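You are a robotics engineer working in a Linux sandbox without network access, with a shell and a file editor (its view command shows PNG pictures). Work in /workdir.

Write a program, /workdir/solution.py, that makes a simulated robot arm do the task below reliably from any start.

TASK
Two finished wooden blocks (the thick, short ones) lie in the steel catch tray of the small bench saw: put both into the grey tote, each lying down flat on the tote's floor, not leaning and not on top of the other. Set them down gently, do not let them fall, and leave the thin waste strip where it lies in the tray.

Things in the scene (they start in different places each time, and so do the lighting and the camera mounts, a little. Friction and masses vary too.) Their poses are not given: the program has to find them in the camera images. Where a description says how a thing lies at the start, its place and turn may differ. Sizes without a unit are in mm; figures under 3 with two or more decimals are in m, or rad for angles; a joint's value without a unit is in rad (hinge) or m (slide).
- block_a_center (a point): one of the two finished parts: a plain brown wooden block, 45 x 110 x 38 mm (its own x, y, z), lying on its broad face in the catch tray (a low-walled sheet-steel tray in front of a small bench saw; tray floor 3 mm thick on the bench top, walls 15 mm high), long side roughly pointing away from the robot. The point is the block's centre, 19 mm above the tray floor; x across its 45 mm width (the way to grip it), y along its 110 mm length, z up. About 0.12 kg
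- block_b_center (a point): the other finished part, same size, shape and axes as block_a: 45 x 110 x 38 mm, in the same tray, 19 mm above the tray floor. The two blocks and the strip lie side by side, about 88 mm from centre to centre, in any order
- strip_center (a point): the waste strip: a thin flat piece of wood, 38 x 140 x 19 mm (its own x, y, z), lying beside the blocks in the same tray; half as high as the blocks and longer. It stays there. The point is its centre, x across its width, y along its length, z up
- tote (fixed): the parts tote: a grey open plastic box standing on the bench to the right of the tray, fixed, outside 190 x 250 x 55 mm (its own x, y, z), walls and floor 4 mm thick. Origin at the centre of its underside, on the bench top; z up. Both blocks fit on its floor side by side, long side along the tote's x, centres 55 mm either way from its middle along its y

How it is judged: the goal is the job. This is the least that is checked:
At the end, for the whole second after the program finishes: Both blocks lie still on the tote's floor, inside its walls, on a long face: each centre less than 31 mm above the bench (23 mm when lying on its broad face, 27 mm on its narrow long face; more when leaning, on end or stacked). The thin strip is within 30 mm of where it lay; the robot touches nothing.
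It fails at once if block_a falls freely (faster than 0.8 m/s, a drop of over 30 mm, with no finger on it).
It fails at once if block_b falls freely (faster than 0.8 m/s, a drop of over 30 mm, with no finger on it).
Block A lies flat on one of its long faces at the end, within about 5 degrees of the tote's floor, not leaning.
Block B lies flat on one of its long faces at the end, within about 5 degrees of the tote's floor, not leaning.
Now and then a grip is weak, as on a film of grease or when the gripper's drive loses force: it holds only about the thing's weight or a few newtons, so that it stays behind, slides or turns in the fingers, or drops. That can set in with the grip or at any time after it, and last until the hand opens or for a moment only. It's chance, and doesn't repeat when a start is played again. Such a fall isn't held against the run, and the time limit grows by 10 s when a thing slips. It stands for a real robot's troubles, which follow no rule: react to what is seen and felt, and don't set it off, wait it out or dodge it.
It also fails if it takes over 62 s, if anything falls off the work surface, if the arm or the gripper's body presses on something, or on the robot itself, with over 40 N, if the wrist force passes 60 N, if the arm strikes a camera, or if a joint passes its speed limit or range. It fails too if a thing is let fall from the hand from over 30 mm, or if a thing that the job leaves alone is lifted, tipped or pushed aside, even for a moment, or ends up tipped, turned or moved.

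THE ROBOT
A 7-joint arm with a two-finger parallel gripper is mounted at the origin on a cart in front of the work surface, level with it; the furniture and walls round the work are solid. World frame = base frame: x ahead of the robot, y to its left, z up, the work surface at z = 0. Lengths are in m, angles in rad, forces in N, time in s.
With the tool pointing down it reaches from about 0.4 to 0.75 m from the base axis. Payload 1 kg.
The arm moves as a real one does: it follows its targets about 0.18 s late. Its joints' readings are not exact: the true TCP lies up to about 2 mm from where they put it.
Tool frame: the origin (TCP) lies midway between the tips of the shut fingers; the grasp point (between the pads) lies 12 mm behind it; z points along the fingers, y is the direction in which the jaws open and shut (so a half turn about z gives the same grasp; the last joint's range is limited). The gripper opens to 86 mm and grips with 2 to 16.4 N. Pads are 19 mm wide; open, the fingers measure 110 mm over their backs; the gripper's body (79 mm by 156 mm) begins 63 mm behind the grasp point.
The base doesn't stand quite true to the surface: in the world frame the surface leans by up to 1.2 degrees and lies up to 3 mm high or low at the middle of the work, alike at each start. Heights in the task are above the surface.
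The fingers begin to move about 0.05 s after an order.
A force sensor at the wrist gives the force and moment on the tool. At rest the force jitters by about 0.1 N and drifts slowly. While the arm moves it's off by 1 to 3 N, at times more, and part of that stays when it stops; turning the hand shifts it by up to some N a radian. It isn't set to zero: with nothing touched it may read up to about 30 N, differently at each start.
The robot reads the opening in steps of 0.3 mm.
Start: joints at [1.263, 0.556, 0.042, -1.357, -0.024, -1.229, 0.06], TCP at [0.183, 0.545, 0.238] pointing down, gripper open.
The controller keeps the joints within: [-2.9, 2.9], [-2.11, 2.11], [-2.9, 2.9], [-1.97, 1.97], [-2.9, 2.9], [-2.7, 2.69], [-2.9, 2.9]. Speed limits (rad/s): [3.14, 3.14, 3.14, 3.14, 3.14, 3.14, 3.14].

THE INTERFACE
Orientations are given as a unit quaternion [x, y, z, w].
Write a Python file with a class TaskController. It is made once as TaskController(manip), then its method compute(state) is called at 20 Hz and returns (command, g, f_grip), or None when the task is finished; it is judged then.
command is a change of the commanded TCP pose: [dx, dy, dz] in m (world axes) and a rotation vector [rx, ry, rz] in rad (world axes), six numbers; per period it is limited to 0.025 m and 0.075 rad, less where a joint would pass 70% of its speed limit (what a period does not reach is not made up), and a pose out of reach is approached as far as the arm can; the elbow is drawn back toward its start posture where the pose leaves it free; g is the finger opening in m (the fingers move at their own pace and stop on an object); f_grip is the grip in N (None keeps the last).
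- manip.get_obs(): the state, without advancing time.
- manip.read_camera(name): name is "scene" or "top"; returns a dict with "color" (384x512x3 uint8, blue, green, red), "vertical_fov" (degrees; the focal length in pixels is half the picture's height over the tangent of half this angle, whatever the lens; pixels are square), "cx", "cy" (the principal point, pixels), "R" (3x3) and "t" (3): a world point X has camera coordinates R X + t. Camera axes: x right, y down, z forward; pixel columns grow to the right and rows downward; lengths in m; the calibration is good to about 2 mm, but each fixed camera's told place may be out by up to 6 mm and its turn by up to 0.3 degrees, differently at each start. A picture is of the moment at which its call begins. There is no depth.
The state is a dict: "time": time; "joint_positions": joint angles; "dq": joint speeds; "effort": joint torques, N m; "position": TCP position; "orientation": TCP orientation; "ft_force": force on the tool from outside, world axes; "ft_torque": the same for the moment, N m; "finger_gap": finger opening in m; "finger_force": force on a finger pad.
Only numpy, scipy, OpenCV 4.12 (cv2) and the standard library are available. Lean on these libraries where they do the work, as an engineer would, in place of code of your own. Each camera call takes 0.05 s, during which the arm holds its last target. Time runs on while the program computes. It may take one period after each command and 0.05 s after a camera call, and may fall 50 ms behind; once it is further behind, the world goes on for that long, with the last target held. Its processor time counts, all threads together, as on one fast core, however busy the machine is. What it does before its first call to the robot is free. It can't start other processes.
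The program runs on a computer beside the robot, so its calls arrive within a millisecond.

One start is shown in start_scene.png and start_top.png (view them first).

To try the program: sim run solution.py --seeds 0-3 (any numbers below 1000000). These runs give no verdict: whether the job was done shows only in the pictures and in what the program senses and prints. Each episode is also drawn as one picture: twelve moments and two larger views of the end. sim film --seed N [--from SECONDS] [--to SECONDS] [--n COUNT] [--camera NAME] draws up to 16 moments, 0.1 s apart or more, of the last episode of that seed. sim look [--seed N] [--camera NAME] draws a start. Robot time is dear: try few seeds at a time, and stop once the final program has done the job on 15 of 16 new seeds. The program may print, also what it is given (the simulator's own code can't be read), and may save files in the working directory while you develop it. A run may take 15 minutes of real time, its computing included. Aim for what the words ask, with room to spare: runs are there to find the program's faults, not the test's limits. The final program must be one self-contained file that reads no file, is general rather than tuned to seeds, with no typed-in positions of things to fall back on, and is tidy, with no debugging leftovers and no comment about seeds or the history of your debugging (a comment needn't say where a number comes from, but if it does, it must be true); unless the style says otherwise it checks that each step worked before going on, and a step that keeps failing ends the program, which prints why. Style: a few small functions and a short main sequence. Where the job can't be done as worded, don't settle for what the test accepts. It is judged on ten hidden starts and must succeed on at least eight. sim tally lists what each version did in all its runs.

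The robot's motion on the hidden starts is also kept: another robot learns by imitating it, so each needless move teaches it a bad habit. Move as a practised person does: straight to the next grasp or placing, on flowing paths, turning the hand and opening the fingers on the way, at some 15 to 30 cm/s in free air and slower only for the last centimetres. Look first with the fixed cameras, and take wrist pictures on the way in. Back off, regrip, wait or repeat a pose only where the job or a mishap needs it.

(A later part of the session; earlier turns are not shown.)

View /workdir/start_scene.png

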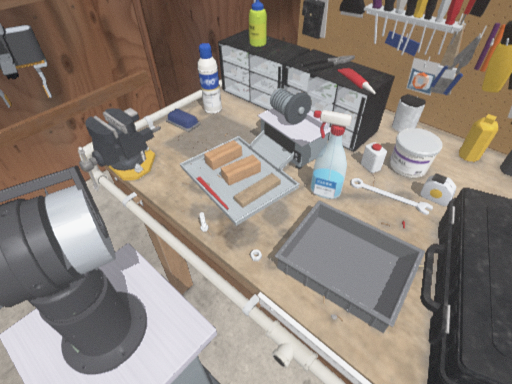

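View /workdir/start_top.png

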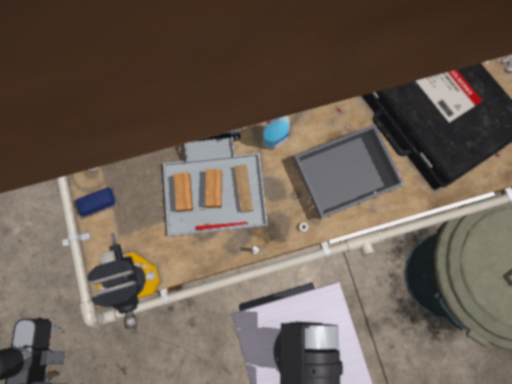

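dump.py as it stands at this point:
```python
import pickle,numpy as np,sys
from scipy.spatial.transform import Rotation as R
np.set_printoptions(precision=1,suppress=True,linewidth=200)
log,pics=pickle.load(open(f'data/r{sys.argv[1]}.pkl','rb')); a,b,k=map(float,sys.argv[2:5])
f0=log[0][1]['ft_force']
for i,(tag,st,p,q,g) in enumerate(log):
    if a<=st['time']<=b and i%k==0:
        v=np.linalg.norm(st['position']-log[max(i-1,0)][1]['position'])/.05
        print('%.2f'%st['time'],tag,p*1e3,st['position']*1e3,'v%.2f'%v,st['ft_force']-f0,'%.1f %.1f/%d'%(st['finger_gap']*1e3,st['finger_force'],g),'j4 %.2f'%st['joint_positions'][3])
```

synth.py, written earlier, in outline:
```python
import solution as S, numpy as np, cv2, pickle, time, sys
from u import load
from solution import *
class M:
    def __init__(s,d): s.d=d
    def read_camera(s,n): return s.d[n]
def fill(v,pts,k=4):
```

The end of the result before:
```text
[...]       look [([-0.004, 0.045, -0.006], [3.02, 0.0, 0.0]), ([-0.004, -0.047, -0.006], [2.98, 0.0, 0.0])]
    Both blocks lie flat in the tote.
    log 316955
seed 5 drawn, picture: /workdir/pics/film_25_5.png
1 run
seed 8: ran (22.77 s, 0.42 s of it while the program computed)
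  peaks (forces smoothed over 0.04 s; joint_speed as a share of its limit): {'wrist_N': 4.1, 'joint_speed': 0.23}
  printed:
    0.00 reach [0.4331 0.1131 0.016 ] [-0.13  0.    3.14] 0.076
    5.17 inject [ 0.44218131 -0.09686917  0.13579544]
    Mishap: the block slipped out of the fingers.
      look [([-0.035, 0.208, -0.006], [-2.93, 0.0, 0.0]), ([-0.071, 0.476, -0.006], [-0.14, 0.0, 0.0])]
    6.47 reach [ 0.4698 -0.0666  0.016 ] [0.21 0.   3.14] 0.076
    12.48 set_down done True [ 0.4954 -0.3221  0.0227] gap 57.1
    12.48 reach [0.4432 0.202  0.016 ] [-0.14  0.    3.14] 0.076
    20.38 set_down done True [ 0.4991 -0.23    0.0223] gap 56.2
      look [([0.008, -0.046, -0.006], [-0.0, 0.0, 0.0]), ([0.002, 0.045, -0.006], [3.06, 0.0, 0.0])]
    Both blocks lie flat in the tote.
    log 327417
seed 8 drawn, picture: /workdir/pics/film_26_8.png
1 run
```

```bash
cd /workdir; sim film --seed 8 --from 5 --to 9.5 --n 12; sim film --seed 5 --from 5 --to 9.5 --n 12; (cat solution.py wrap.py; echo "DROP=0.035"; cat inj.py) > dev0.py; sim run dev0.py --seeds 6-7 | grep -vE "reach done|grip done"
```

```text
picture: /workdir/pics/part_1_8.png
picture: /workdir/pics/part_2_5.png
seed 6: ran (22.35 s, 0.5 s of it while the program computed)
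  peaks (forces smoothed over 0.04 s; joint_speed as a share of its limit): {'wrist_N': 6.53, 'joint_speed': 0.21}
  printed:
    0.00 reach [0.4854 0.0692 0.016 ] [0.22 0.   3.14] 0.076
    5.34 inject [ 0.44545972 -0.122931    0.13518166]
    Mishap: the block slipped out of the fingers.
      look [([0.027, -0.006, -0.006], [-3.03, 0.0, 0.0]), ([0.034, 0.517, -0.005], [-2.86, 0.0, 0.0])]
    6.64 reach [ 0.4347 -0.2781  0.016 ] [0.11 0.   3.14] 0.076
    11.81 set_down done True [ 0.4063 -0.3168  0.0156] gap 55.9
    11.81 reach [0.467  0.2435 0.016 ] [0.28 0.   3.14] 0.076
    19.96 set_down done True [ 0.411  -0.2252  0.0228] gap 56.5
      look [([0.0, -0.047, -0.006], [3.09, 0.0, 0.0]), ([0.005, 0.046, -0.005], [3.05, 0.0, 0.0])]
    Both blocks lie flat in the tote.
    log 318198
seed 7: ran (16.67 s, 0.52 s of it while the program computed)
  peaks (forces smoothed over 0.04 s; joint_speed as a share of its limit): {'wrist_N': 3.9, 'joint_speed': 0.24}
  printed:
    0.00 reach [0.4709 0.1424 0.016 ] [-0.12  0.    3.14] 0.068
    5.17 inject [ 0.4779202  -0.08277734  0.13630002]
    Mishap: the block slipped out of the fingers.
      look [([-0.032, -0.462, -0.006], [-0.19, 0.0, 0.0]), ([0.035, -0.052, -0.006], [3.11, 0.0, 0.0])]
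    6.47 reach [0.497  0.2248 0.016 ] [-0.19  0.    3.14] 0.076
    14.33 set_down done True [ 0.5167 -0.2837  0.0233] gap 56.2
      look [([-0.002, 0.044, -0.006], [-3.08, 0.0, 0.0]), ([0.035, -0.051, -0.006], [-0.02, 0.0, 0.0])]
    Both blocks lie flat in the tote.
    log 322203
seed 6 drawn, picture: /workdir/pics/film_28_6.png
seed 7 drawn, picture: /workdir/pics/film_28_7.png
2 run
```

View /workdir/pics/part_1_8.png

View /workdir/pics/film_28_6.png

```bash
cd /workdir; python3 dump.py 318198 8.3 12.2 2
```

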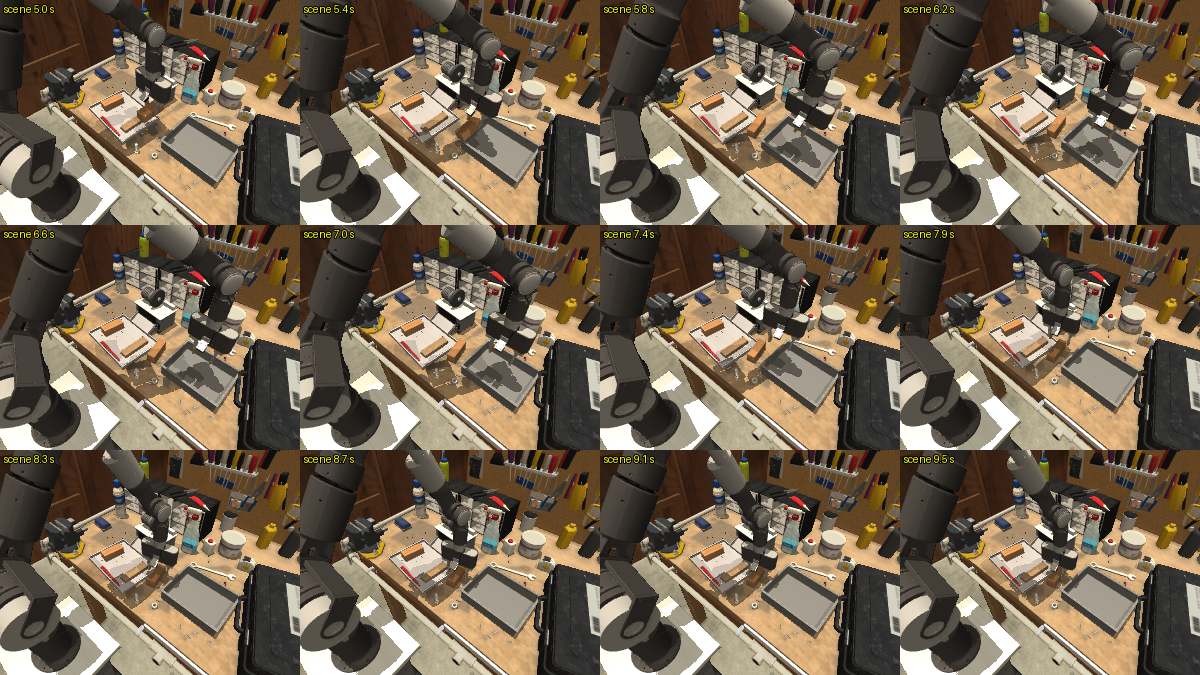

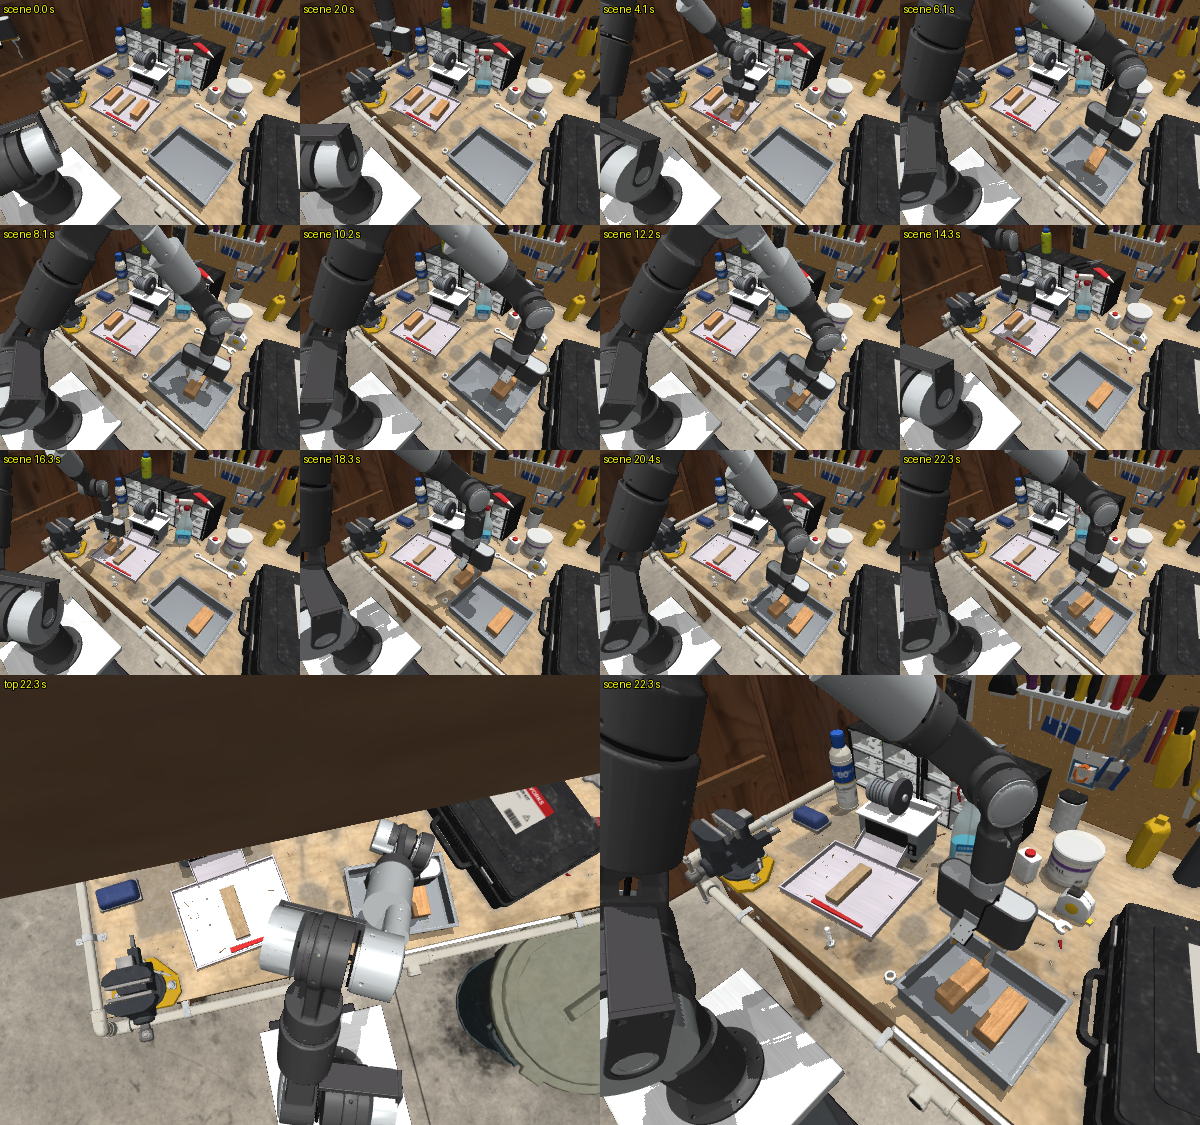

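```text
8.36 reach [ 434.7 -278.1   22.2] [ 435.4 -278.4   28.9] v0.04 [ 0.1 -1.   0.3] 76.1 0.0/16 j4 -1.73
8.46 reach [ 434.7 -278.1   19. ] [ 435.4 -278.3   25.2] v0.04 [ 0.1 -0.8  0.4] 76.1 0.0/16 j4 -1.73
8.56 reach [ 434.7 -278.1   16.9] [ 435.3 -278.2   21.7] v0.03 [ 0.6 -0.5  0.3] 76.1 0.0/16 j4 -1.73
8.66 reach [ 434.7 -278.1   16.1] [ 435.2 -278.1   19. ] v0.03 [ 0.3 -0.8  0.2] 76.1 0.0/16 j4 -1.73
8.76 reach [ 434.7 -278.1   16. ] [ 435.3 -278.    17.4] v0.01 [ 0.3 -0.9  0.4] 76.1 0.0/16 j4 -1.73
8.86 grip [ 434.7 -278.1   16. ] [ 435.3 -277.9   16.7] v0.00 [ 0.2 -0.9  0.2] 72.1 0.0/16 j4 -1.73
8.96 grip [ 434.7 -278.1   16. ] [ 435.5 -277.8   16.6] v0.00 [ 0.4 -0.9  0.3] 56.2 0.0/16 j4 -1.73
9.06 grip [ 434.7 -278.1   16. ] [ 435.4 -277.8   16.5] v0.00 [ 0.3 -0.9  0.9] 44.9 15.9/16 j4 -1.73
9.16 set_down [ 434.7 -278.1   17.5] [ 435.4 -277.8   16.5] v0.00 [ 0.4 -0.5  1.2] 44.9 15.9/16 j4 -1.73
9.26 set_down [ 434.7 -278.1   26.2] [ 435.4 -277.9   16.5] v0.00 [ 0.3 -0.2  1. ] 44.9 15.9/16 j4 -1.73
9.36 set_down [ 434.7 -278.1   45.5] [ 433.1 -276.7   17.5] v0.05 [ 1.6 -1.3 -2.8] 44.9 15.9/16 j4 -1.74
9.46 set_down [ 434.7 -278.1   72. ] [ 430.7 -275.    29.6] v0.16 [ 0.3 -0.9 -1.9] 44.9 15.9/16 j4 -1.73
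9.56 set_down [ 434.3 -278.7   99.1] [ 431.2 -274.5   50.9] v0.22 [ 0.5 -1.3 -1.8] 44.9 15.9/16 j4 -1.73
9.66 set_down [ 431.2 -282.9  120.6] [ 432.  -275.4   76.5] v0.26 [ 1.1 -0.6 -1.7] 44.9 15.9/16 j4 -1.71
9.76 set_down [ 423.5 -293.3  131.4] [ 431.7 -277.7  101. ] v0.24 [ 0.2 -1.2  0.4] 44.9 15.9/16 j4 -1.69
9.86 set_down [ 413.9 -306.1  130.1] [ 428.8 -282.6  118.4] v0.17 [ 0.9  0.7 -0.3] 44.9 15.9/16 j4 -1.68
9.96 set_down [ 407.8 -314.4  118.7] [ 420.2 -295.6  125.8] v0.18 [-0.5 -0.8 -0.1] 44.9 15.9/16 j4 -1.67
10.06 set_down [ 406.  -316.7  101. ] [ 411.  -307.5  124.9] v0.13 [-2.2 -0.7 -0.1] 44.9 15.9/16 j4 -1.67
10.16 set_down [ 405.9 -316.9   81.6] [ 412.8 -317.6  116.2] v0.15 [ 2.4 -2.3  0.9] 44.9 15.9/16 j4 -1.67
10.26 set_down [ 405.9 -316.9   64.8] [ 407.7 -319.    97.7] v0.19 [ 0.5 -0.9 -0.8] 44.9 15.9/16 j4 -1.69
10.36 set_down [ 405.9 -316.9   52.7] [ 406.  -321.4   80.4] v0.17 [-0.5 -0.9 -1. ] 44.9 15.9/16 j4 -1.70
10.46 set_down [ 405.9 -316.9   44.5] [ 406.2 -320.6   65.3] v0.14 [ 0.4 -0.5 -1.3] 44.9 15.9/16 j4 -1.71
10.56 set_down [ 405.9 -316.9   38. ] [ 406.3 -320.1   53.9] v0.11 [ 0.5 -1.2 -0.8] 44.9 15.9/16 j4 -1.72
10.66 set_down [ 405.9 -316.9   33. ] [ 406.5 -318.7   44.9] v0.08 [ 0.3 -1.5 -0.7] 44.9 15.9/16 j4 -1.72
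10.76 set_down [ 405.9 -316.9   30. ] [ 406.6 -318.1   38.3] v0.06 [-0.1 -1.7 -1.3] 44.9 15.9/16 j4 -1.73
10.86 set_down [ 405.9 -316.9   28. ] [ 406.5 -317.6   33.6] v0.04 [ 0.5 -1.2 -0.7] 44.9 15.9/16 j4 -1.73
10.96 set_down [ 405.9 -316.9   26.2] [ 406.6 -317.3   30.6] v0.03 [ 0.1 -1.1 -0.6] 44.9 15.9/16 j4 -1.73
11.06 set_down [ 405.9 -316.9   24.4] [ 406.7 -317.1   28.4] v0.02 [ 0.2 -0.8 -0.7] 44.9 15.9/16 j4 -1.73
11.16 set_down [ 405.9 -316.9   22.6] [ 406.8 -316.9   26.4] v0.02 [ 0.6 -1.  -0.5] 44.9 15.9/16 j4 -1.73
11.26 set_down [ 405.9 -316.9   20.8] [ 406.8 -316.8   24.5] v0.02 [ 0.5 -1.  -0.9] 44.9 15.9/16 j4 -1.73
11.36 set_down [ 405.9 -316.9   19. ] [ 406.7 -316.6   22.5] v0.02 [ 0.4 -1.1 -0.7] 44.9 15.9/16 j4 -1.73
11.46 set_down [ 405.9 -316.9   17.2] [ 406.6 -316.8   20.7] v0.02 [ 0.2 -0.9 -0.3] 44.9 15.9/16 j4 -1.74
11.56 set_down [ 405.9 -316.9   15.4] [ 406.5 -316.9   18.9] v0.02 [ 0.5 -1.1 -0.3] 44.9 15.9/16 j4 -1.74
11.66 set_down [ 405.9 -316.9   13.6] [ 406.5 -316.9   17.1] v0.02 [ 1.  -0.2  9. ] 44.9 16.0/16 j4 -1.74
11.76 set_down [ 405.9 -316.9   17.1] [ 407.1 -317.4   16.2] v0.02 [ 0.8 -0.8  0.5] 48.8 0.0/16 j4 -1.74
11.86 reach [ 405.9 -316.9   17.4] [ 406.3 -317.    16.2] v0.01 [ 0.1 -1.1  0.8] 59.9 0.0/16 j4 -1.74
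11.96 reach [ 405.9 -316.9   21.7] [ 405.7 -316.8   15.8] v0.03 [ 0.2 -1.4 -0.6] 71.9 0.0/16 j4 -1.74
12.06 reach [ 405.9 -316.9   35.7] [ 404.8 -316.4   16.6] v0.01 [ 0.4 -1.7 -0.3] 75.5 0.0/16 j4 -1.74
12.16 reach [ 405.9 -316.9   59.4] [ 402.5 -314.2   24.1] v0.11 [ 0.5 -0.7 -0.9] 75.8 0.0/16 j4 -1.74
```

```bash
cd /workdir; cat > inj2.py <<'E'

_T2=TaskController; _pg=plan_grasp; _n=[0]
def plan_grasp(*a):
    g,o=_pg(*a); _n[0]+=1
    return (Pose(g.centre+g.rot.apply([.014*(1 if _n[0]==1 else -1),0,0]),g.rot) if _n[0]<=2 else g),o
class TaskController(_T2):
    def compute(s,st):
        c=super().compute(st)
        if c and _n[0]<=2 and _tag[0]=='set_down' and st['position'][2]>.1 and st['finger_gap']<.05: return c[0],c[1],2.0
        return c
E
cat > inj3.py <<'E'

_pt=plan_transfer; _n=[0]
def plan_transfer(b,t):
    x,o,s=_pt(b,t); _n[0]+=1
    if _n[0]==1:
        side=np.sign(t.rot.apply([0,1,0])[1]); s=Pose(at_height(to_world(t,[0,side*OFF,0]),.023),t.rot*Rotation.from_euler('z',TURN))
    return x,o,s
_sd=set_down
def set_down(a,s):
    r=yield from _sd(a,s)
    return r and _n[0]>1
E
cat solution.py wrap.py inj2.py > dev0.py; sim run dev0.py --seeds 2 | grep -vE "reach done|grip done"
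(cat solution.py wrap.py; echo "OFF=.098;TURN=1.4"; cat inj3.py) > dev1.py; sim run dev1.py --seeds 4 | grep -vE "grip done"
```

```text
seed 2: ran (18.53 s, 0.38 s of it while the program computed)
  peaks (forces smoothed over 0.04 s; joint_speed as a share of its limit): {'wrist_N': 8.54, 'joint_speed': 0.27}
  printed:
    0.00 reach [0.4742 0.0204 0.016 ] [-0.29  0.    3.14] 0.076
    8.05 set_down done False [ 0.4602 -0.3167  0.0199] gap 56.2
      look [([-0.011, -0.044, -0.006], [3.02, 0.0, 0.0]), ([-0.038, 0.38, -0.005], [-0.41, 0.0, 0.0])]
    8.90 reach [0.4656 0.1162 0.016 ] [-0.41  0.    3.14] 0.076
    16.20 set_down done False [ 0.472  -0.2254  0.0209] gap 56.2
      look [([0.017, 0.048, -0.005], [3.02, 0.0, 0.0]), ([-0.01, -0.044, -0.005], [3.01, 0.0, 0.0])]
    Both blocks lie flat in the tote.
    log 329466
seed 2 drawn, picture: /workdir/pics/film_29_2.png
1 run
seed 4: ran (23.92 s, 0.37 s of it while the program computed)
  peaks (forces smoothed over 0.04 s; joint_speed as a share of its limit): {'wrist_N': 49.6, 'joint_speed': 0.39}
  printed:
    0.00 reach [0.4852 0.0801 0.016 ] [0.07 0.   3.14] 0.076
    3.45 reach done None [0.4859 0.0798 0.0185] gap 76.1
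    8.85 set_down done False [ 0.4716 -0.1248  0.0443] gap 56.8
      look [([0.017, 0.105, -0.006], [1.14, 0.0, 0.0]), ([-0.029, 0.393, -0.006], [-3.02, 0.0, 0.0])]
    9.60 reach [ 0.4857 -0.1447  0.016 ] [ 1.14  0.   -3.14] 0.076
    Mishap: a finger landed on something beside the block.
      look [([-0.023, 0.07, -0.005], [-2.83, 0.0, 0.0]), ([-0.029, 0.393, -0.006], [-3.02, 0.0, 0.0])]
    14.35 reach [0.4693 0.1661 0.016 ] [0.12 0.   3.14] 0.076
    17.52 reach done None [0.4697 0.1659 0.0176] gap 76.1
    21.62 set_down done True [ 0.4592 -0.2733  0.0216] gap 56.5
      look [([0.006, -0.046, -0.005], [-0.13, 0.0, 0.0]), ([-0.022, 0.07, -0.006], [-2.81, 0.0, 0.0])]
    Both blocks lie flat in the tote.
    log 327476
seed 4 drawn, picture: /workdir/pics/film_30_4.png
1 run
```

```bash
cd /workdir; python3 dump.py 329466 5.8 8.2 1;  python3 dump.py 327476 5.6 13 2; python3 - <<'E'
from synth import *
log,pics=pickle.load(open('data/r327476.pkl','rb'))
tote,bl,sh=first_look(M(dict(pics[:2])))
p=pics[2][1]; v=View(p,sh); sl=np.s_[150:330,200:400]
cv2.imwrite('pics/z.png',cv2.resize(np.hstack([p['color'][sl],cv2.cvtColor(np.uint8(v.evidence['block'][sl]*127+127),cv2.COLOR_GRAY2BGR)]),None,fx=4,fy=4))
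E
sim film --seed 4 --from 6 --to 13.5 --n 16; sim film --seed 2 --from 5 --to 8 --n 8
```

View /workdir/pics/z.png

```text
5.80 set_down [ 460.  -308.8  125.4] [ 459.2 -271.5  134.7] v0.27 [-0.  -0.7 -1.2] 44.9 2.0/16 j4 -1.57
5.85 set_down [ 459.8 -313.4  118.7] [ 458.6 -283.8  133.2] v0.25 [-0.9 -1.8 -0.6] 44.9 2.0/16 j4 -1.56
5.90 set_down [ 459.7 -315.7  110.3] [ 457.9 -294.4  130.4] v0.22 [-0.  -2.1 -0.5] 44.9 2.0/16 j4 -1.55
5.95 set_down [ 459.7 -316.6  100.9] [ 456.7 -302.1  126.1] v0.18 [-1.2 -1.1 -0.8] 44.9 2.0/16 j4 -1.54
6.00 set_down [ 459.7 -316.7   91.1] [ 456.1 -307.6  120. ] v0.17 [-1.3 -1.3 -0.8] 44.9 2.0/16 j4 -1.54
6.05 set_down [ 459.7 -316.7   81.5] [ 456.8 -311.4  112.5] v0.17 [-1.9 -0.7  0.2] 44.9 2.0/16 j4 -1.54
6.10 set_down [ 459.7 -316.7   72.6] [ 458.6 -313.5  104.1] v0.17 [-1.4 -0.3 -1.6] 44.9 2.0/16 j4 -1.54
6.15 set_down [ 459.7 -316.7   64.7] [ 461.3 -315.2   95.9] v0.18 [ 0.1  0.1 -1.2] 44.9 2.0/16 j4 -1.54
6.20 set_down [ 459.7 -316.7   58.1] [ 462.2 -315.9   87.4] v0.17 [ 0.6 -0.1 -1.4] 44.9 16.0/16 j4 -1.54
6.25 set_down [ 459.7 -316.7   52.7] [ 461.6 -315.8   78.5] v0.18 [-0.7 -1.2 -1.3] 44.9 16.0/16 j4 -1.55
6.30 set_down [ 459.7 -316.7   48.3] [ 461.1 -315.8   70.2] v0.17 [ 0.2 -0.6 -2. ] 44.9 16.0/16 j4 -1.55
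6.35 set_down [ 459.7 -316.7   44.5] [ 461.  -315.9   63.3] v0.14 [-0.8  1.  -1.5] 44.9 16.0/16 j4 -1.56
6.40 set_down [ 459.7 -316.7   41.1] [ 461.2 -316.1   57.4] v0.12 [-1.  -0.7 -1.7] 44.9 16.0/16 j4 -1.56
6.45 set_down [ 459.7 -316.7   38. ] [ 461.2 -316.1   52.3] v0.10 [-0.2 -0.4 -0.9] 44.9 16.0/16 j4 -1.57
6.50 set_down [ 459.7 -316.7   35.2] [ 461.  -316.3   48. ] v0.09 [-0.6 -0.8 -1.5] 44.9 16.0/16 j4 -1.57
6.55 set_down [ 459.7 -316.7   33. ] [ 460.8 -316.5   44.1] v0.08 [ 0.1 -0.4 -1.6] 44.9 16.0/16 j4 -1.57
6.60 set_down [ 459.7 -316.7   31.3] [ 460.7 -316.7   40.8] v0.07 [-1.  -1.1 -1.6] 44.9 16.0/16 j4 -1.57
6.65 set_down [ 459.7 -316.7   30. ] [ 460.6 -316.7   37.8] v0.06 [-0.7 -0.7 -2. ] 44.9 16.0/16 j4 -1.58
6.70 set_down [ 459.7 -316.7   28.9] [ 460.5 -316.7   35.3] v0.05 [-0.1 -0.2 -1.8] 44.9 16.0/16 j4 -1.58
6.75 set_down [ 459.7 -316.7   28. ] [ 460.4 -316.8   33.3] v0.04 [ 0.1 -0.1 -1.4] 44.9 16.0/16 j4 -1.58
6.80 set_down [ 459.7 -316.7   27.1] [ 460.4 -316.8   31.7] v0.03 [ 0.2 -0.1 -1.5] 44.9 16.0/16 j4 -1.58
6.85 set_down [ 459.7 -316.7   26.2] [ 460.4 -316.9   30.5] v0.03 [-0.2 -0.5 -0.9] 44.9 16.0/16 j4 -1.58
6.90 set_down [ 459.7 -316.7   25.3] [ 460.5 -317.1   29.8] v0.01 [-0.3  0.3  2.8] 44.9 16.0/16 j4 -1.58
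6.95 set_down [ 459.7 -316.7   29.8] [ 460.7 -317.1   29.4] v0.01 [-0.3  0.6  2.8] 44.9 16.0/16 j4 -1.58
7.00 set_down [ 459.7 -316.7   29.8] [ 461.1 -317.3   28.2] v0.03 [ 0.6 -0.5 -0.1] 44.9 5.0/5 j4 -1.58
7.05 set_down [ 459.7 -316.7   29.7] [ 460.4 -316.9   27.9] v0.02 [-0.7 -0.2 -0.6] 44.9 5.0/5 j4 -1.58
7.10 set_down [ 459.7 -316.7   29.5] [ 460.2 -317.1   28. ] v0.01 [-1.  -0.3 -0.7] 44.9 5.0/5 j4 -1.59
7.15 set_down [ 459.7 -316.7   29.2] [ 460.3 -317.2   27.7] v0.01 [-0.  -0.2  0.3] 44.9 5.0/5 j4 -1.59
7.20 set_down [ 459.7 -316.7   28.6] [ 460.  -317.1   27.7] v0.01 [-0.4 -0.7 -0.2] 44.9 5.0/5 j4 -1.59
7.25 set_down [ 459.7 -316.7   27.9] [ 459.8 -316.9   27.5] v0.01 [-0.8 -0.4  0.2] 44.9 5.0/5 j4 -1.59
7.30 set_down [ 459.7 -316.7   27.1] [ 459.7 -316.8   27.2] v0.01 [-0.1 -0.5  0.3] 44.9 5.0/5 j4 -1.59
7.35 set_down [ 459.7 -316.7   26.2] [ 459.6 -316.7   27.1] v0.00 [-0.6 -0.2  0.3] 44.9 5.0/5 j4 -1.59
7.40 set_down [ 459.7 -316.7   25.3] [ 459.4 -316.5   26.8] v0.01 [-0.4 -0.5  0.3] 44.9 5.0/5 j4 -1.59
7.45 set_down [ 459.7 -316.7   24.4] [ 459.2 -316.3   26.4] v0.01 [-0.4 -0.4  0.1] 44.9 5.0/5 j4 -1.59
7.50 set_down [ 459.7 -316.7   23.5] [ 459.3 -316.3   26.1] v0.01 [-0.5 -0.3  0.2] 44.9 5.0/5 j4 -1.59
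7.55 set_down [ 459.7 -316.7   22.6] [ 459.5 -316.4   25.7] v0.01 [-0.5 -0.2  0.3] 44.9 5.0/5 j4 -1.59
7.60 set_down [ 459.7 -316.7   21.7] [ 459.6 -316.4   25.4] v0.01 [-0.7 -0.   0.3] 44.9 5.0/5 j4 -1.59
7.65 set_down [ 459.7 -316.7   20.8] [ 459.8 -316.5   25.1] v0.01 [-1.  -0.2 -0. ] 44.9 5.0/5 j4 -1.59
7.70 set_down [ 459.7 -316.7   19.9] [ 460.1 -316.7   24.8] v0.01 [-0.8  0.2 -0.3] 44.9 5.0/5 j4 -1.59
7.75 set_down [ 459.7 -316.7   19. ] [ 460.5 -317.    24.6] v0.01 [-1.  -0.1 -0.5] 44.9 5.0/5 j4 -1.59
7.80 set_down [ 459.7 -316.7   18.1] [ 460.8 -317.3   24.3] v0.01 [-1.  -0.1  0.4] 44.9 5.0/5 j4 -1.59
7.85 set_down [ 459.7 -316.7   17.2] [ 461.3 -317.4   23.4] v0.02 [-0.4  0.   3.2] 44.9 5.0/5 j4 -1.59
7.90 set_down [ 459.7 -316.7   16.3] [ 461.3 -317.3   23.1] v0.01 [-2.   1.5  6.5] 45.2 5.0/5 j4 -1.59
7.95 set_down [ 459.7 -316.7   23.1] [ 461.4 -317.2   22.7] v0.01 [-2.3  2.2 10.5] 45.2 5.0/5 j4 -1.59
8.00 set_down [ 459.7 -316.7   23.1] [ 462.  -317.6   20.8] v0.04 [-0.1 -0.6  0.4] 49.1 0.0/16 j4 -1.59
8.05 set_down [ 459.7 -316.7   23.1] [ 460.2 -316.7   19.9] v0.04 [-1.3  0.6 -0.5] 56.2 0.0/16 j4 -1.60
8.10 set_down [ 459.7 -316.7   23.4] [ 460.2 -317.2   21.1] v0.03 [-0.4 -0.4  1.6] 59.9 0.0/16 j4 -1.60
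8.15 set_down [ 459.7 -316.7   24.6] [ 460.7 -317.6   21.1] v0.01 [ 0.7 -1.3  0.7] 61.3 0.0/16 j4 -1.60
8.20 set_down [ 459.7 -316.7   27.7] [ 458.5 -315.9   20. ] v0.06 [-1.   0.1 -0.3] 61.6 0.0/16 j4 -1.60
5.60 set_down [478.6 -21.5 135. ] [476.6  -4.8 135. ] v0.08 [ 1.3  2.1 -1.2] 45.2 15.9/16 j4 -1.69
5.70 set_down [478.1 -29.8 135. ] [476.1 -13.  134.9] v0.08 [ 1.5  0.9 -0.3] 45.2 15.9/16 j4 -1.69
5.80 set_down [477.6 -38.1 135. ] [475.6 -21.2 134.9] v0.08 [ 1.4  1.3 -0.4] 45.2 15.9/16 j4 -1.69
5.90 set_down [477.  -46.4 135. ] [475.1 -29.4 134.9] v0.08 [ 0.6  0.8 -1.2] 45.2 15.9/16 j4 -1.69
6.00 set_down [476.5 -54.7 135. ] [474.6 -37.6 134.8] v0.08 [ 1.1  0.7 -1.5] 45.2 15.9/16 j4 -1.68
6.10 set_down [476.  -63.1 135. ] [474.1 -45.8 134.8] v0.08 [ 1.   1.9 -1.2] 45.2 15.9/16 j4 -1.68
6.20 set_down [475.3 -73.5 135. ] [473.6 -54.  134.7] v0.08 [ 1.5  2.2 -0.8] 45.2 15.9/16 j4 -1.67
6.30 set_down [474.2 -89.6 134.9] [473.2 -62.9 134.6] v0.09 [ 0.8  1.3 -1.1] 45.2 15.9/16 j4 -1.67
6.40 set_down [ 473.  -109.5  132.2] [472.7 -75.1 134.4] v0.14 [ 2.1  1.5 -1.1] 45.2 15.9/16 j4 -1.67
6.50 set_down [ 472.  -124.   123.1] [471.2 -94.2 134.2] v0.21 [ 1.2  1.8 -1.3] 45.2 15.9/16 j4 -1.66
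6.60 set_down [ 471.7 -129.3  106.9] [ 469.8 -113.4  129.8] v0.19 [ 0.7  0.5 -0.9] 45.2 15.9/16 j4 -1.66
6.70 set_down [ 471.6 -129.9   87.4] [ 473.5 -124.2  120. ] v0.15 [ 2.5 -0.1 -0.6] 45.2 15.9/16 j4 -1.66
6.80 set_down [ 471.6 -129.9   69.4] [ 472.6 -128.5  103.2] v0.18 [ 0.7  1.7 -1.8] 45.2 15.9/16 j4 -1.68
6.90 set_down [ 471.6 -129.9   55.8] [ 472.2 -130.1   85.1] v0.18 [ 2.2  1.5 -1.2] 45.2 15.9/16 j4 -1.70
7.00 set_down [ 471.6 -129.9   46.7] [ 471.9 -130.9   69.5] v0.14 [ 1.1 -0.4  7.2] 44.9 16.0/16 j4 -1.71
7.10 set_down [ 471.6 -129.9   69.5] [ 471.7 -135.    60.5] v0.10 [ 1.4 -3.8  1.1] 44.9 5.0/5 j4 -1.72
7.20 set_down [ 471.6 -129.9   69.2] [ 470.6 -129.2   62.6] v0.09 [ 0.7  1.4 -1.1] 44.9 5.0/5 j4 -1.72
7.30 set_down [ 471.6 -129.9   68.3] [ 471.1 -129.2   66.1] v0.05 [ 2.2  0.6 -0.8] 44.9 5.0/5 j4 -1.72
7.40 set_down [ 471.6 -129.9   66.8] [ 472.  -129.8   68. ] v0.03 [ 1.8  0.8 -0.9] 44.9 5.0/5 j4 -1.72
7.50 set_down [ 471.6 -129.9   65. ] [ 472.2 -128.3   67.5] v0.01 [ 1.2  1.4 -1.2] 44.9 5.0/5 j4 -1.72
7.60 set_down [ 471.6 -129.9   63.2] [ 471.8 -129.4   66.2] v0.02 [ 1.5  1.1 -1.1] 44.9 5.0/5 j4 -1.72
7.70 set_down [ 471.6 -129.9   61.4] [ 471.9 -129.6   64.6] v0.02 [ 1.7  1.1 -1.3] 44.9 5.0/5 j4 -1.72
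7.80 set_down [ 471.6 -129.9   59.6] [ 472.1 -129.7   63.2] v0.01 [ 1.8  1.2 -1.4] 44.9 5.0/5 j4 -1.73
7.90 set_down [ 471.6 -129.9   57.8] [ 472.2 -130.    61.8] v0.01 [1.8 1.4 0.3] 44.9 5.0/5 j4 -1.73
8.00 set_down [ 471.6 -129.9   56. ] [ 472.6 -131.    61.2] v0.01 [0.8 0.9 2.8] 44.9 5.0/5 j4 -1.73
8.10 set_down [ 471.6 -129.9   54.2] [ 472.5 -131.8   59.9] v0.01 [ 0.4 -0.8  3. ] 44.9 5.0/5 j4 -1.73
8.20 set_down [ 471.6 -129.9   52.4] [ 472.5 -132.2   58.7] v0.01 [ 0.1 -1.7  3.7] 45.2 5.0/5 j4 -1.74
8.30 set_down [ 471.6 -129.9   50.6] [ 472.7 -132.4   57.3] v0.02 [-0.2 -1.9  4.7] 45.2 5.0/5 j4 -1.74
8.40 set_down [ 471.6 -129.9   48.8] [ 473.2 -132.5   54.5] v0.03 [ 0.  -3.   3.9] 45.4 5.0/5 j4 -1.74
8.50 set_down [ 471.6 -129.9   47. ] [ 473.6 -132.2   52. ] v0.03 [ 0.4 -3.8  3.8] 45.7 5.0/5 j4 -1.74
8.60 set_down [ 471.6 -129.9   45.2] [ 473.8 -131.8   49.7] v0.02 [ 1.5 -3.9  5. ] 45.7 5.0/5 j4 -1.74
8.70 set_down [ 471.6 -129.9   43.4] [ 474.2 -131.5   49.2] v0.01 [ 0.3 -2.4 11. ] 46.0 5.0/5 j4 -1.74
8.80 set_down [ 471.6 -129.9   49.2] [ 473.2 -127.7   45.6] v0.09 [ 2.3  1.5 -0.2] 49.7 0.0/16 j4 -1.75
8.90 set_down [ 471.6 -129.9   49.4] [ 472.5 -125.7   45.7] v0.04 [2.  2.2 0.7] 60.2 0.0/16 j4 -1.75
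9.00 set_down [ 471.6 -129.9   53.7] [ 469.3 -128.1   44.9] v0.06 [ 0.7  0.9 -1.2] 61.9 0.0/16 j4 -1.75
9.10 set_down [ 471.6 -129.9   67.7] [ 470.5 -128.6   48.5] v0.05 [2.7 0.9 0.4] 61.9 0.0/16 j4 -1.75
9.20 set_down [ 471.6 -129.9   91.2] [ 467.3 -127.6   56.7] v0.10 [ 0.5  1.5 -0.4] 61.9 0.0/16 j4 -1.75
9.30 set_down [ 471.6 -129.9  115. ] [ 469.  -127.3   74.3] v0.20 [ 2.3  1.2 -0.5] 61.9 0.0/16 j4 -1.74
9.40 set_down [ 471.6 -129.9  129.7] [ 470.  -127.8   96.9] v0.23 [1.  1.5 0. ] 61.9 0.0/16 j4 -1.72
9.50 set_down [ 471.6 -129.9  134.6] [ 470.8 -128.4  116.4] v0.18 [1.5 0.7 0.5] 61.9 0.0/16 j4 -1.71
9.60 set_down [ 471.6 -129.9  135. ] [ 470.9 -128.7  127.7] v0.09 [1.4 1.2 0.6] 61.9 0.0/16 j4 -1.70
9.90 reach [ 471.6 -129.9  135. ] [ 470.7 -130.7  134.6] v0.01 [ 1.   0.7 -0.3] 65.9 0.0/16 j4 -1.69
10.00 reach [ 471.7 -130.   135. ] [ 471.  -130.7  135.3] v0.01 [0.9 0.4 0.1] 74.7 0.0/16 j4 -1.69
10.10 reach [ 471.9 -130.1  135. ] [ 472.7 -129.1  135.8] v0.02 [ 1.1  1.6 -0.4] 75.8 0.0/16 j4 -1.69
10.20 reach [ 472.1 -130.4  135. ] [ 474.6 -129.7  136.9] v0.03 [1.7 1.9 0.5] 76.1 0.0/16 j4 -1.69
10.30 reach [ 472.3 -130.6  135. ] [ 475.  -130.1  137.2] v0.00 [ 1.1  1.3 -0.3] 76.1 0.0/16 j4 -1.70
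10.40 reach [ 472.6 -130.9  135. ] [ 475.1 -130.5  137.2] v0.01 [ 0.9  2.  -0.2] 76.1 0.0/16 j4 -1.71
10.50 reach [ 472.8 -131.1  135. ] [ 475.3 -130.9  137.3] v0.00 [ 0.4  0.8 -0.6] 76.1 0.0/16 j4 -1.71
10.60 reach [ 473.1 -131.4  135. ] [ 475.5 -131.2  137.3] v0.00 [ 1.1  0.9 -0.6] 76.1 0.0/16 j4 -1.72
10.70 reach [ 473.3 -131.6  135. ] [ 475.7 -131.5  137.3] v0.00 [ 1.2  1.  -0.2] 76.1 0.0/16 j4 -1.73
10.80 reach [ 473.5 -131.9  135. ] [ 476.  -131.9  137.3] v0.00 [ 1.3  0.7 -0.1] 76.1 0.0/16 j4 -1.73
10.90 reach [ 473.8 -132.1  135. ] [ 476.1 -132.2  137.4] v0.00 [0.1 1.5 0. ] 76.1 0.0/16 j4 -1.74
11.00 reach [ 474.  -132.4  135. ] [ 476.4 -132.5  137.4] v0.00 [1.2 2.  0.1] 76.1 0.0/16 j4 -1.75
11.10 reach [ 474.2 -132.6  135. ] [ 476.6 -132.8  137.4] v0.00 [ 0.4  2.  -0.2] 76.1 0.0/16 j4 -1.75
11.20 reach [ 474.5 -132.9  135. ] [ 476.8 -133.1  137.4] v0.00 [ 0.6  1.3 -0.3] 76.1 0.0/16 j4 -1.76
11.30 reach [ 474.7 -133.1  135. ] [ 477.  -133.4  137.4] v0.00 [ 0.2  1.4 -0.1] 76.1 0.0/16 j4 -1.76
11.40 reach [ 475.  -133.4  135. ] [ 477.3 -133.7  137.5] v0.00 [ 0.4  2.  -0.4] 76.1 0.0/16 j4 -1.77
11.50 reach [ 475.2 -133.6  135. ] [ 477.5 -134.   137.4] v0.00 [ 1.4  1.4 -0.6] 76.1 0.0/16 j4 -1.77
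11.60 reach [ 475.4 -133.9  135. ] [ 477.7 -134.3  137.5] v0.00 [ 0.1  1.4 -0.6] 76.1 0.0/16 j4 -1.78
11.70 reach [ 475.7 -134.1  135. ] [ 477.9 -134.6  137.5] v0.00 [ 0.3  1.6 -0.7] 76.1 0.0/16 j4 -1.78
11.80 reach [ 475.9 -134.4  135. ] [ 478.1 -134.9  137.5] v0.00 [0.6 1.2 0. ] 76.1 0.0/16 j4 -1.79
11.90 reach [ 476.1 -134.6  135. ] [ 478.4 -135.2  137.5] v0.00 [-0.5  0.5  0.4] 76.1 0.0/16 j4 -1.79
12.00 reach [ 476.4 -134.9  135. ] [ 478.6 -135.5  137.5] v0.00 [0.5 0.4 0.3] 76.1 0.0/16 j4 -1.80
12.10 reach [ 476.6 -135.1  135. ] [ 478.9 -135.8  137.5] v0.00 [-0.   0.7  0.1] 76.1 0.0/16 j4 -1.80
12.20 reach [ 476.8 -135.4  135. ] [ 479.1 -136.1  137.5] v0.00 [ 0.1  1.2 -0. ] 76.1 0.0/16 j4 -1.80
12.30 reach [ 477.1 -135.6  135. ] [ 479.5 -136.4  137.5] v0.00 [-0.7  0.6 -0.5] 76.1 0.0/16 j4 -1.81
12.40 reach [ 477.3 -135.9  135. ] [ 479.8 -136.6  137.5] v0.00 [0.3 0.1 0. ] 76.1 0.0/16 j4 -1.81
12.50 reach [ 477.6 -136.1  135. ] [ 480.1 -137.   137.5] v0.00 [-0.5  0.2  0.1] 76.1 0.0/16 j4 -1.81
12.60 reach [ 477.8 -136.3  135. ] [ 480.5 -137.2  137.5] v0.01 [-0.2  1.2 -0.2] 76.1 0.0/16 j4 -1.82
12.70 reach [ 478.  -136.6  135. ] [ 480.8 -137.5  137.5] v0.01 [-0.2  0.9  0.2] 76.1 0.0/16 j4 -1.82
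12.80 reach [ 478.3 -136.9  134.9] [ 481.2 -137.8  137.5] v0.00 [ 0.   0.2 -0.4] 76.1 0.0/16 j4 -1.82
12.90 reach [ 479.1 -137.7  132. ] [ 481.5 -138.1  137.5] v0.01 [-0.   0.2  0.5] 76.1 0.0/16 j4 -1.82
13.00 reach [ 481.2 -140.   121.3] [ 481.6 -138.8  136.9] v0.01 [0.1 0.8 0.4] 76.1 0.0/16 j4 -1.83
picture: /workdir/pics/part_3_4.png
picture: /workdir/pics/part_4_2.png
```

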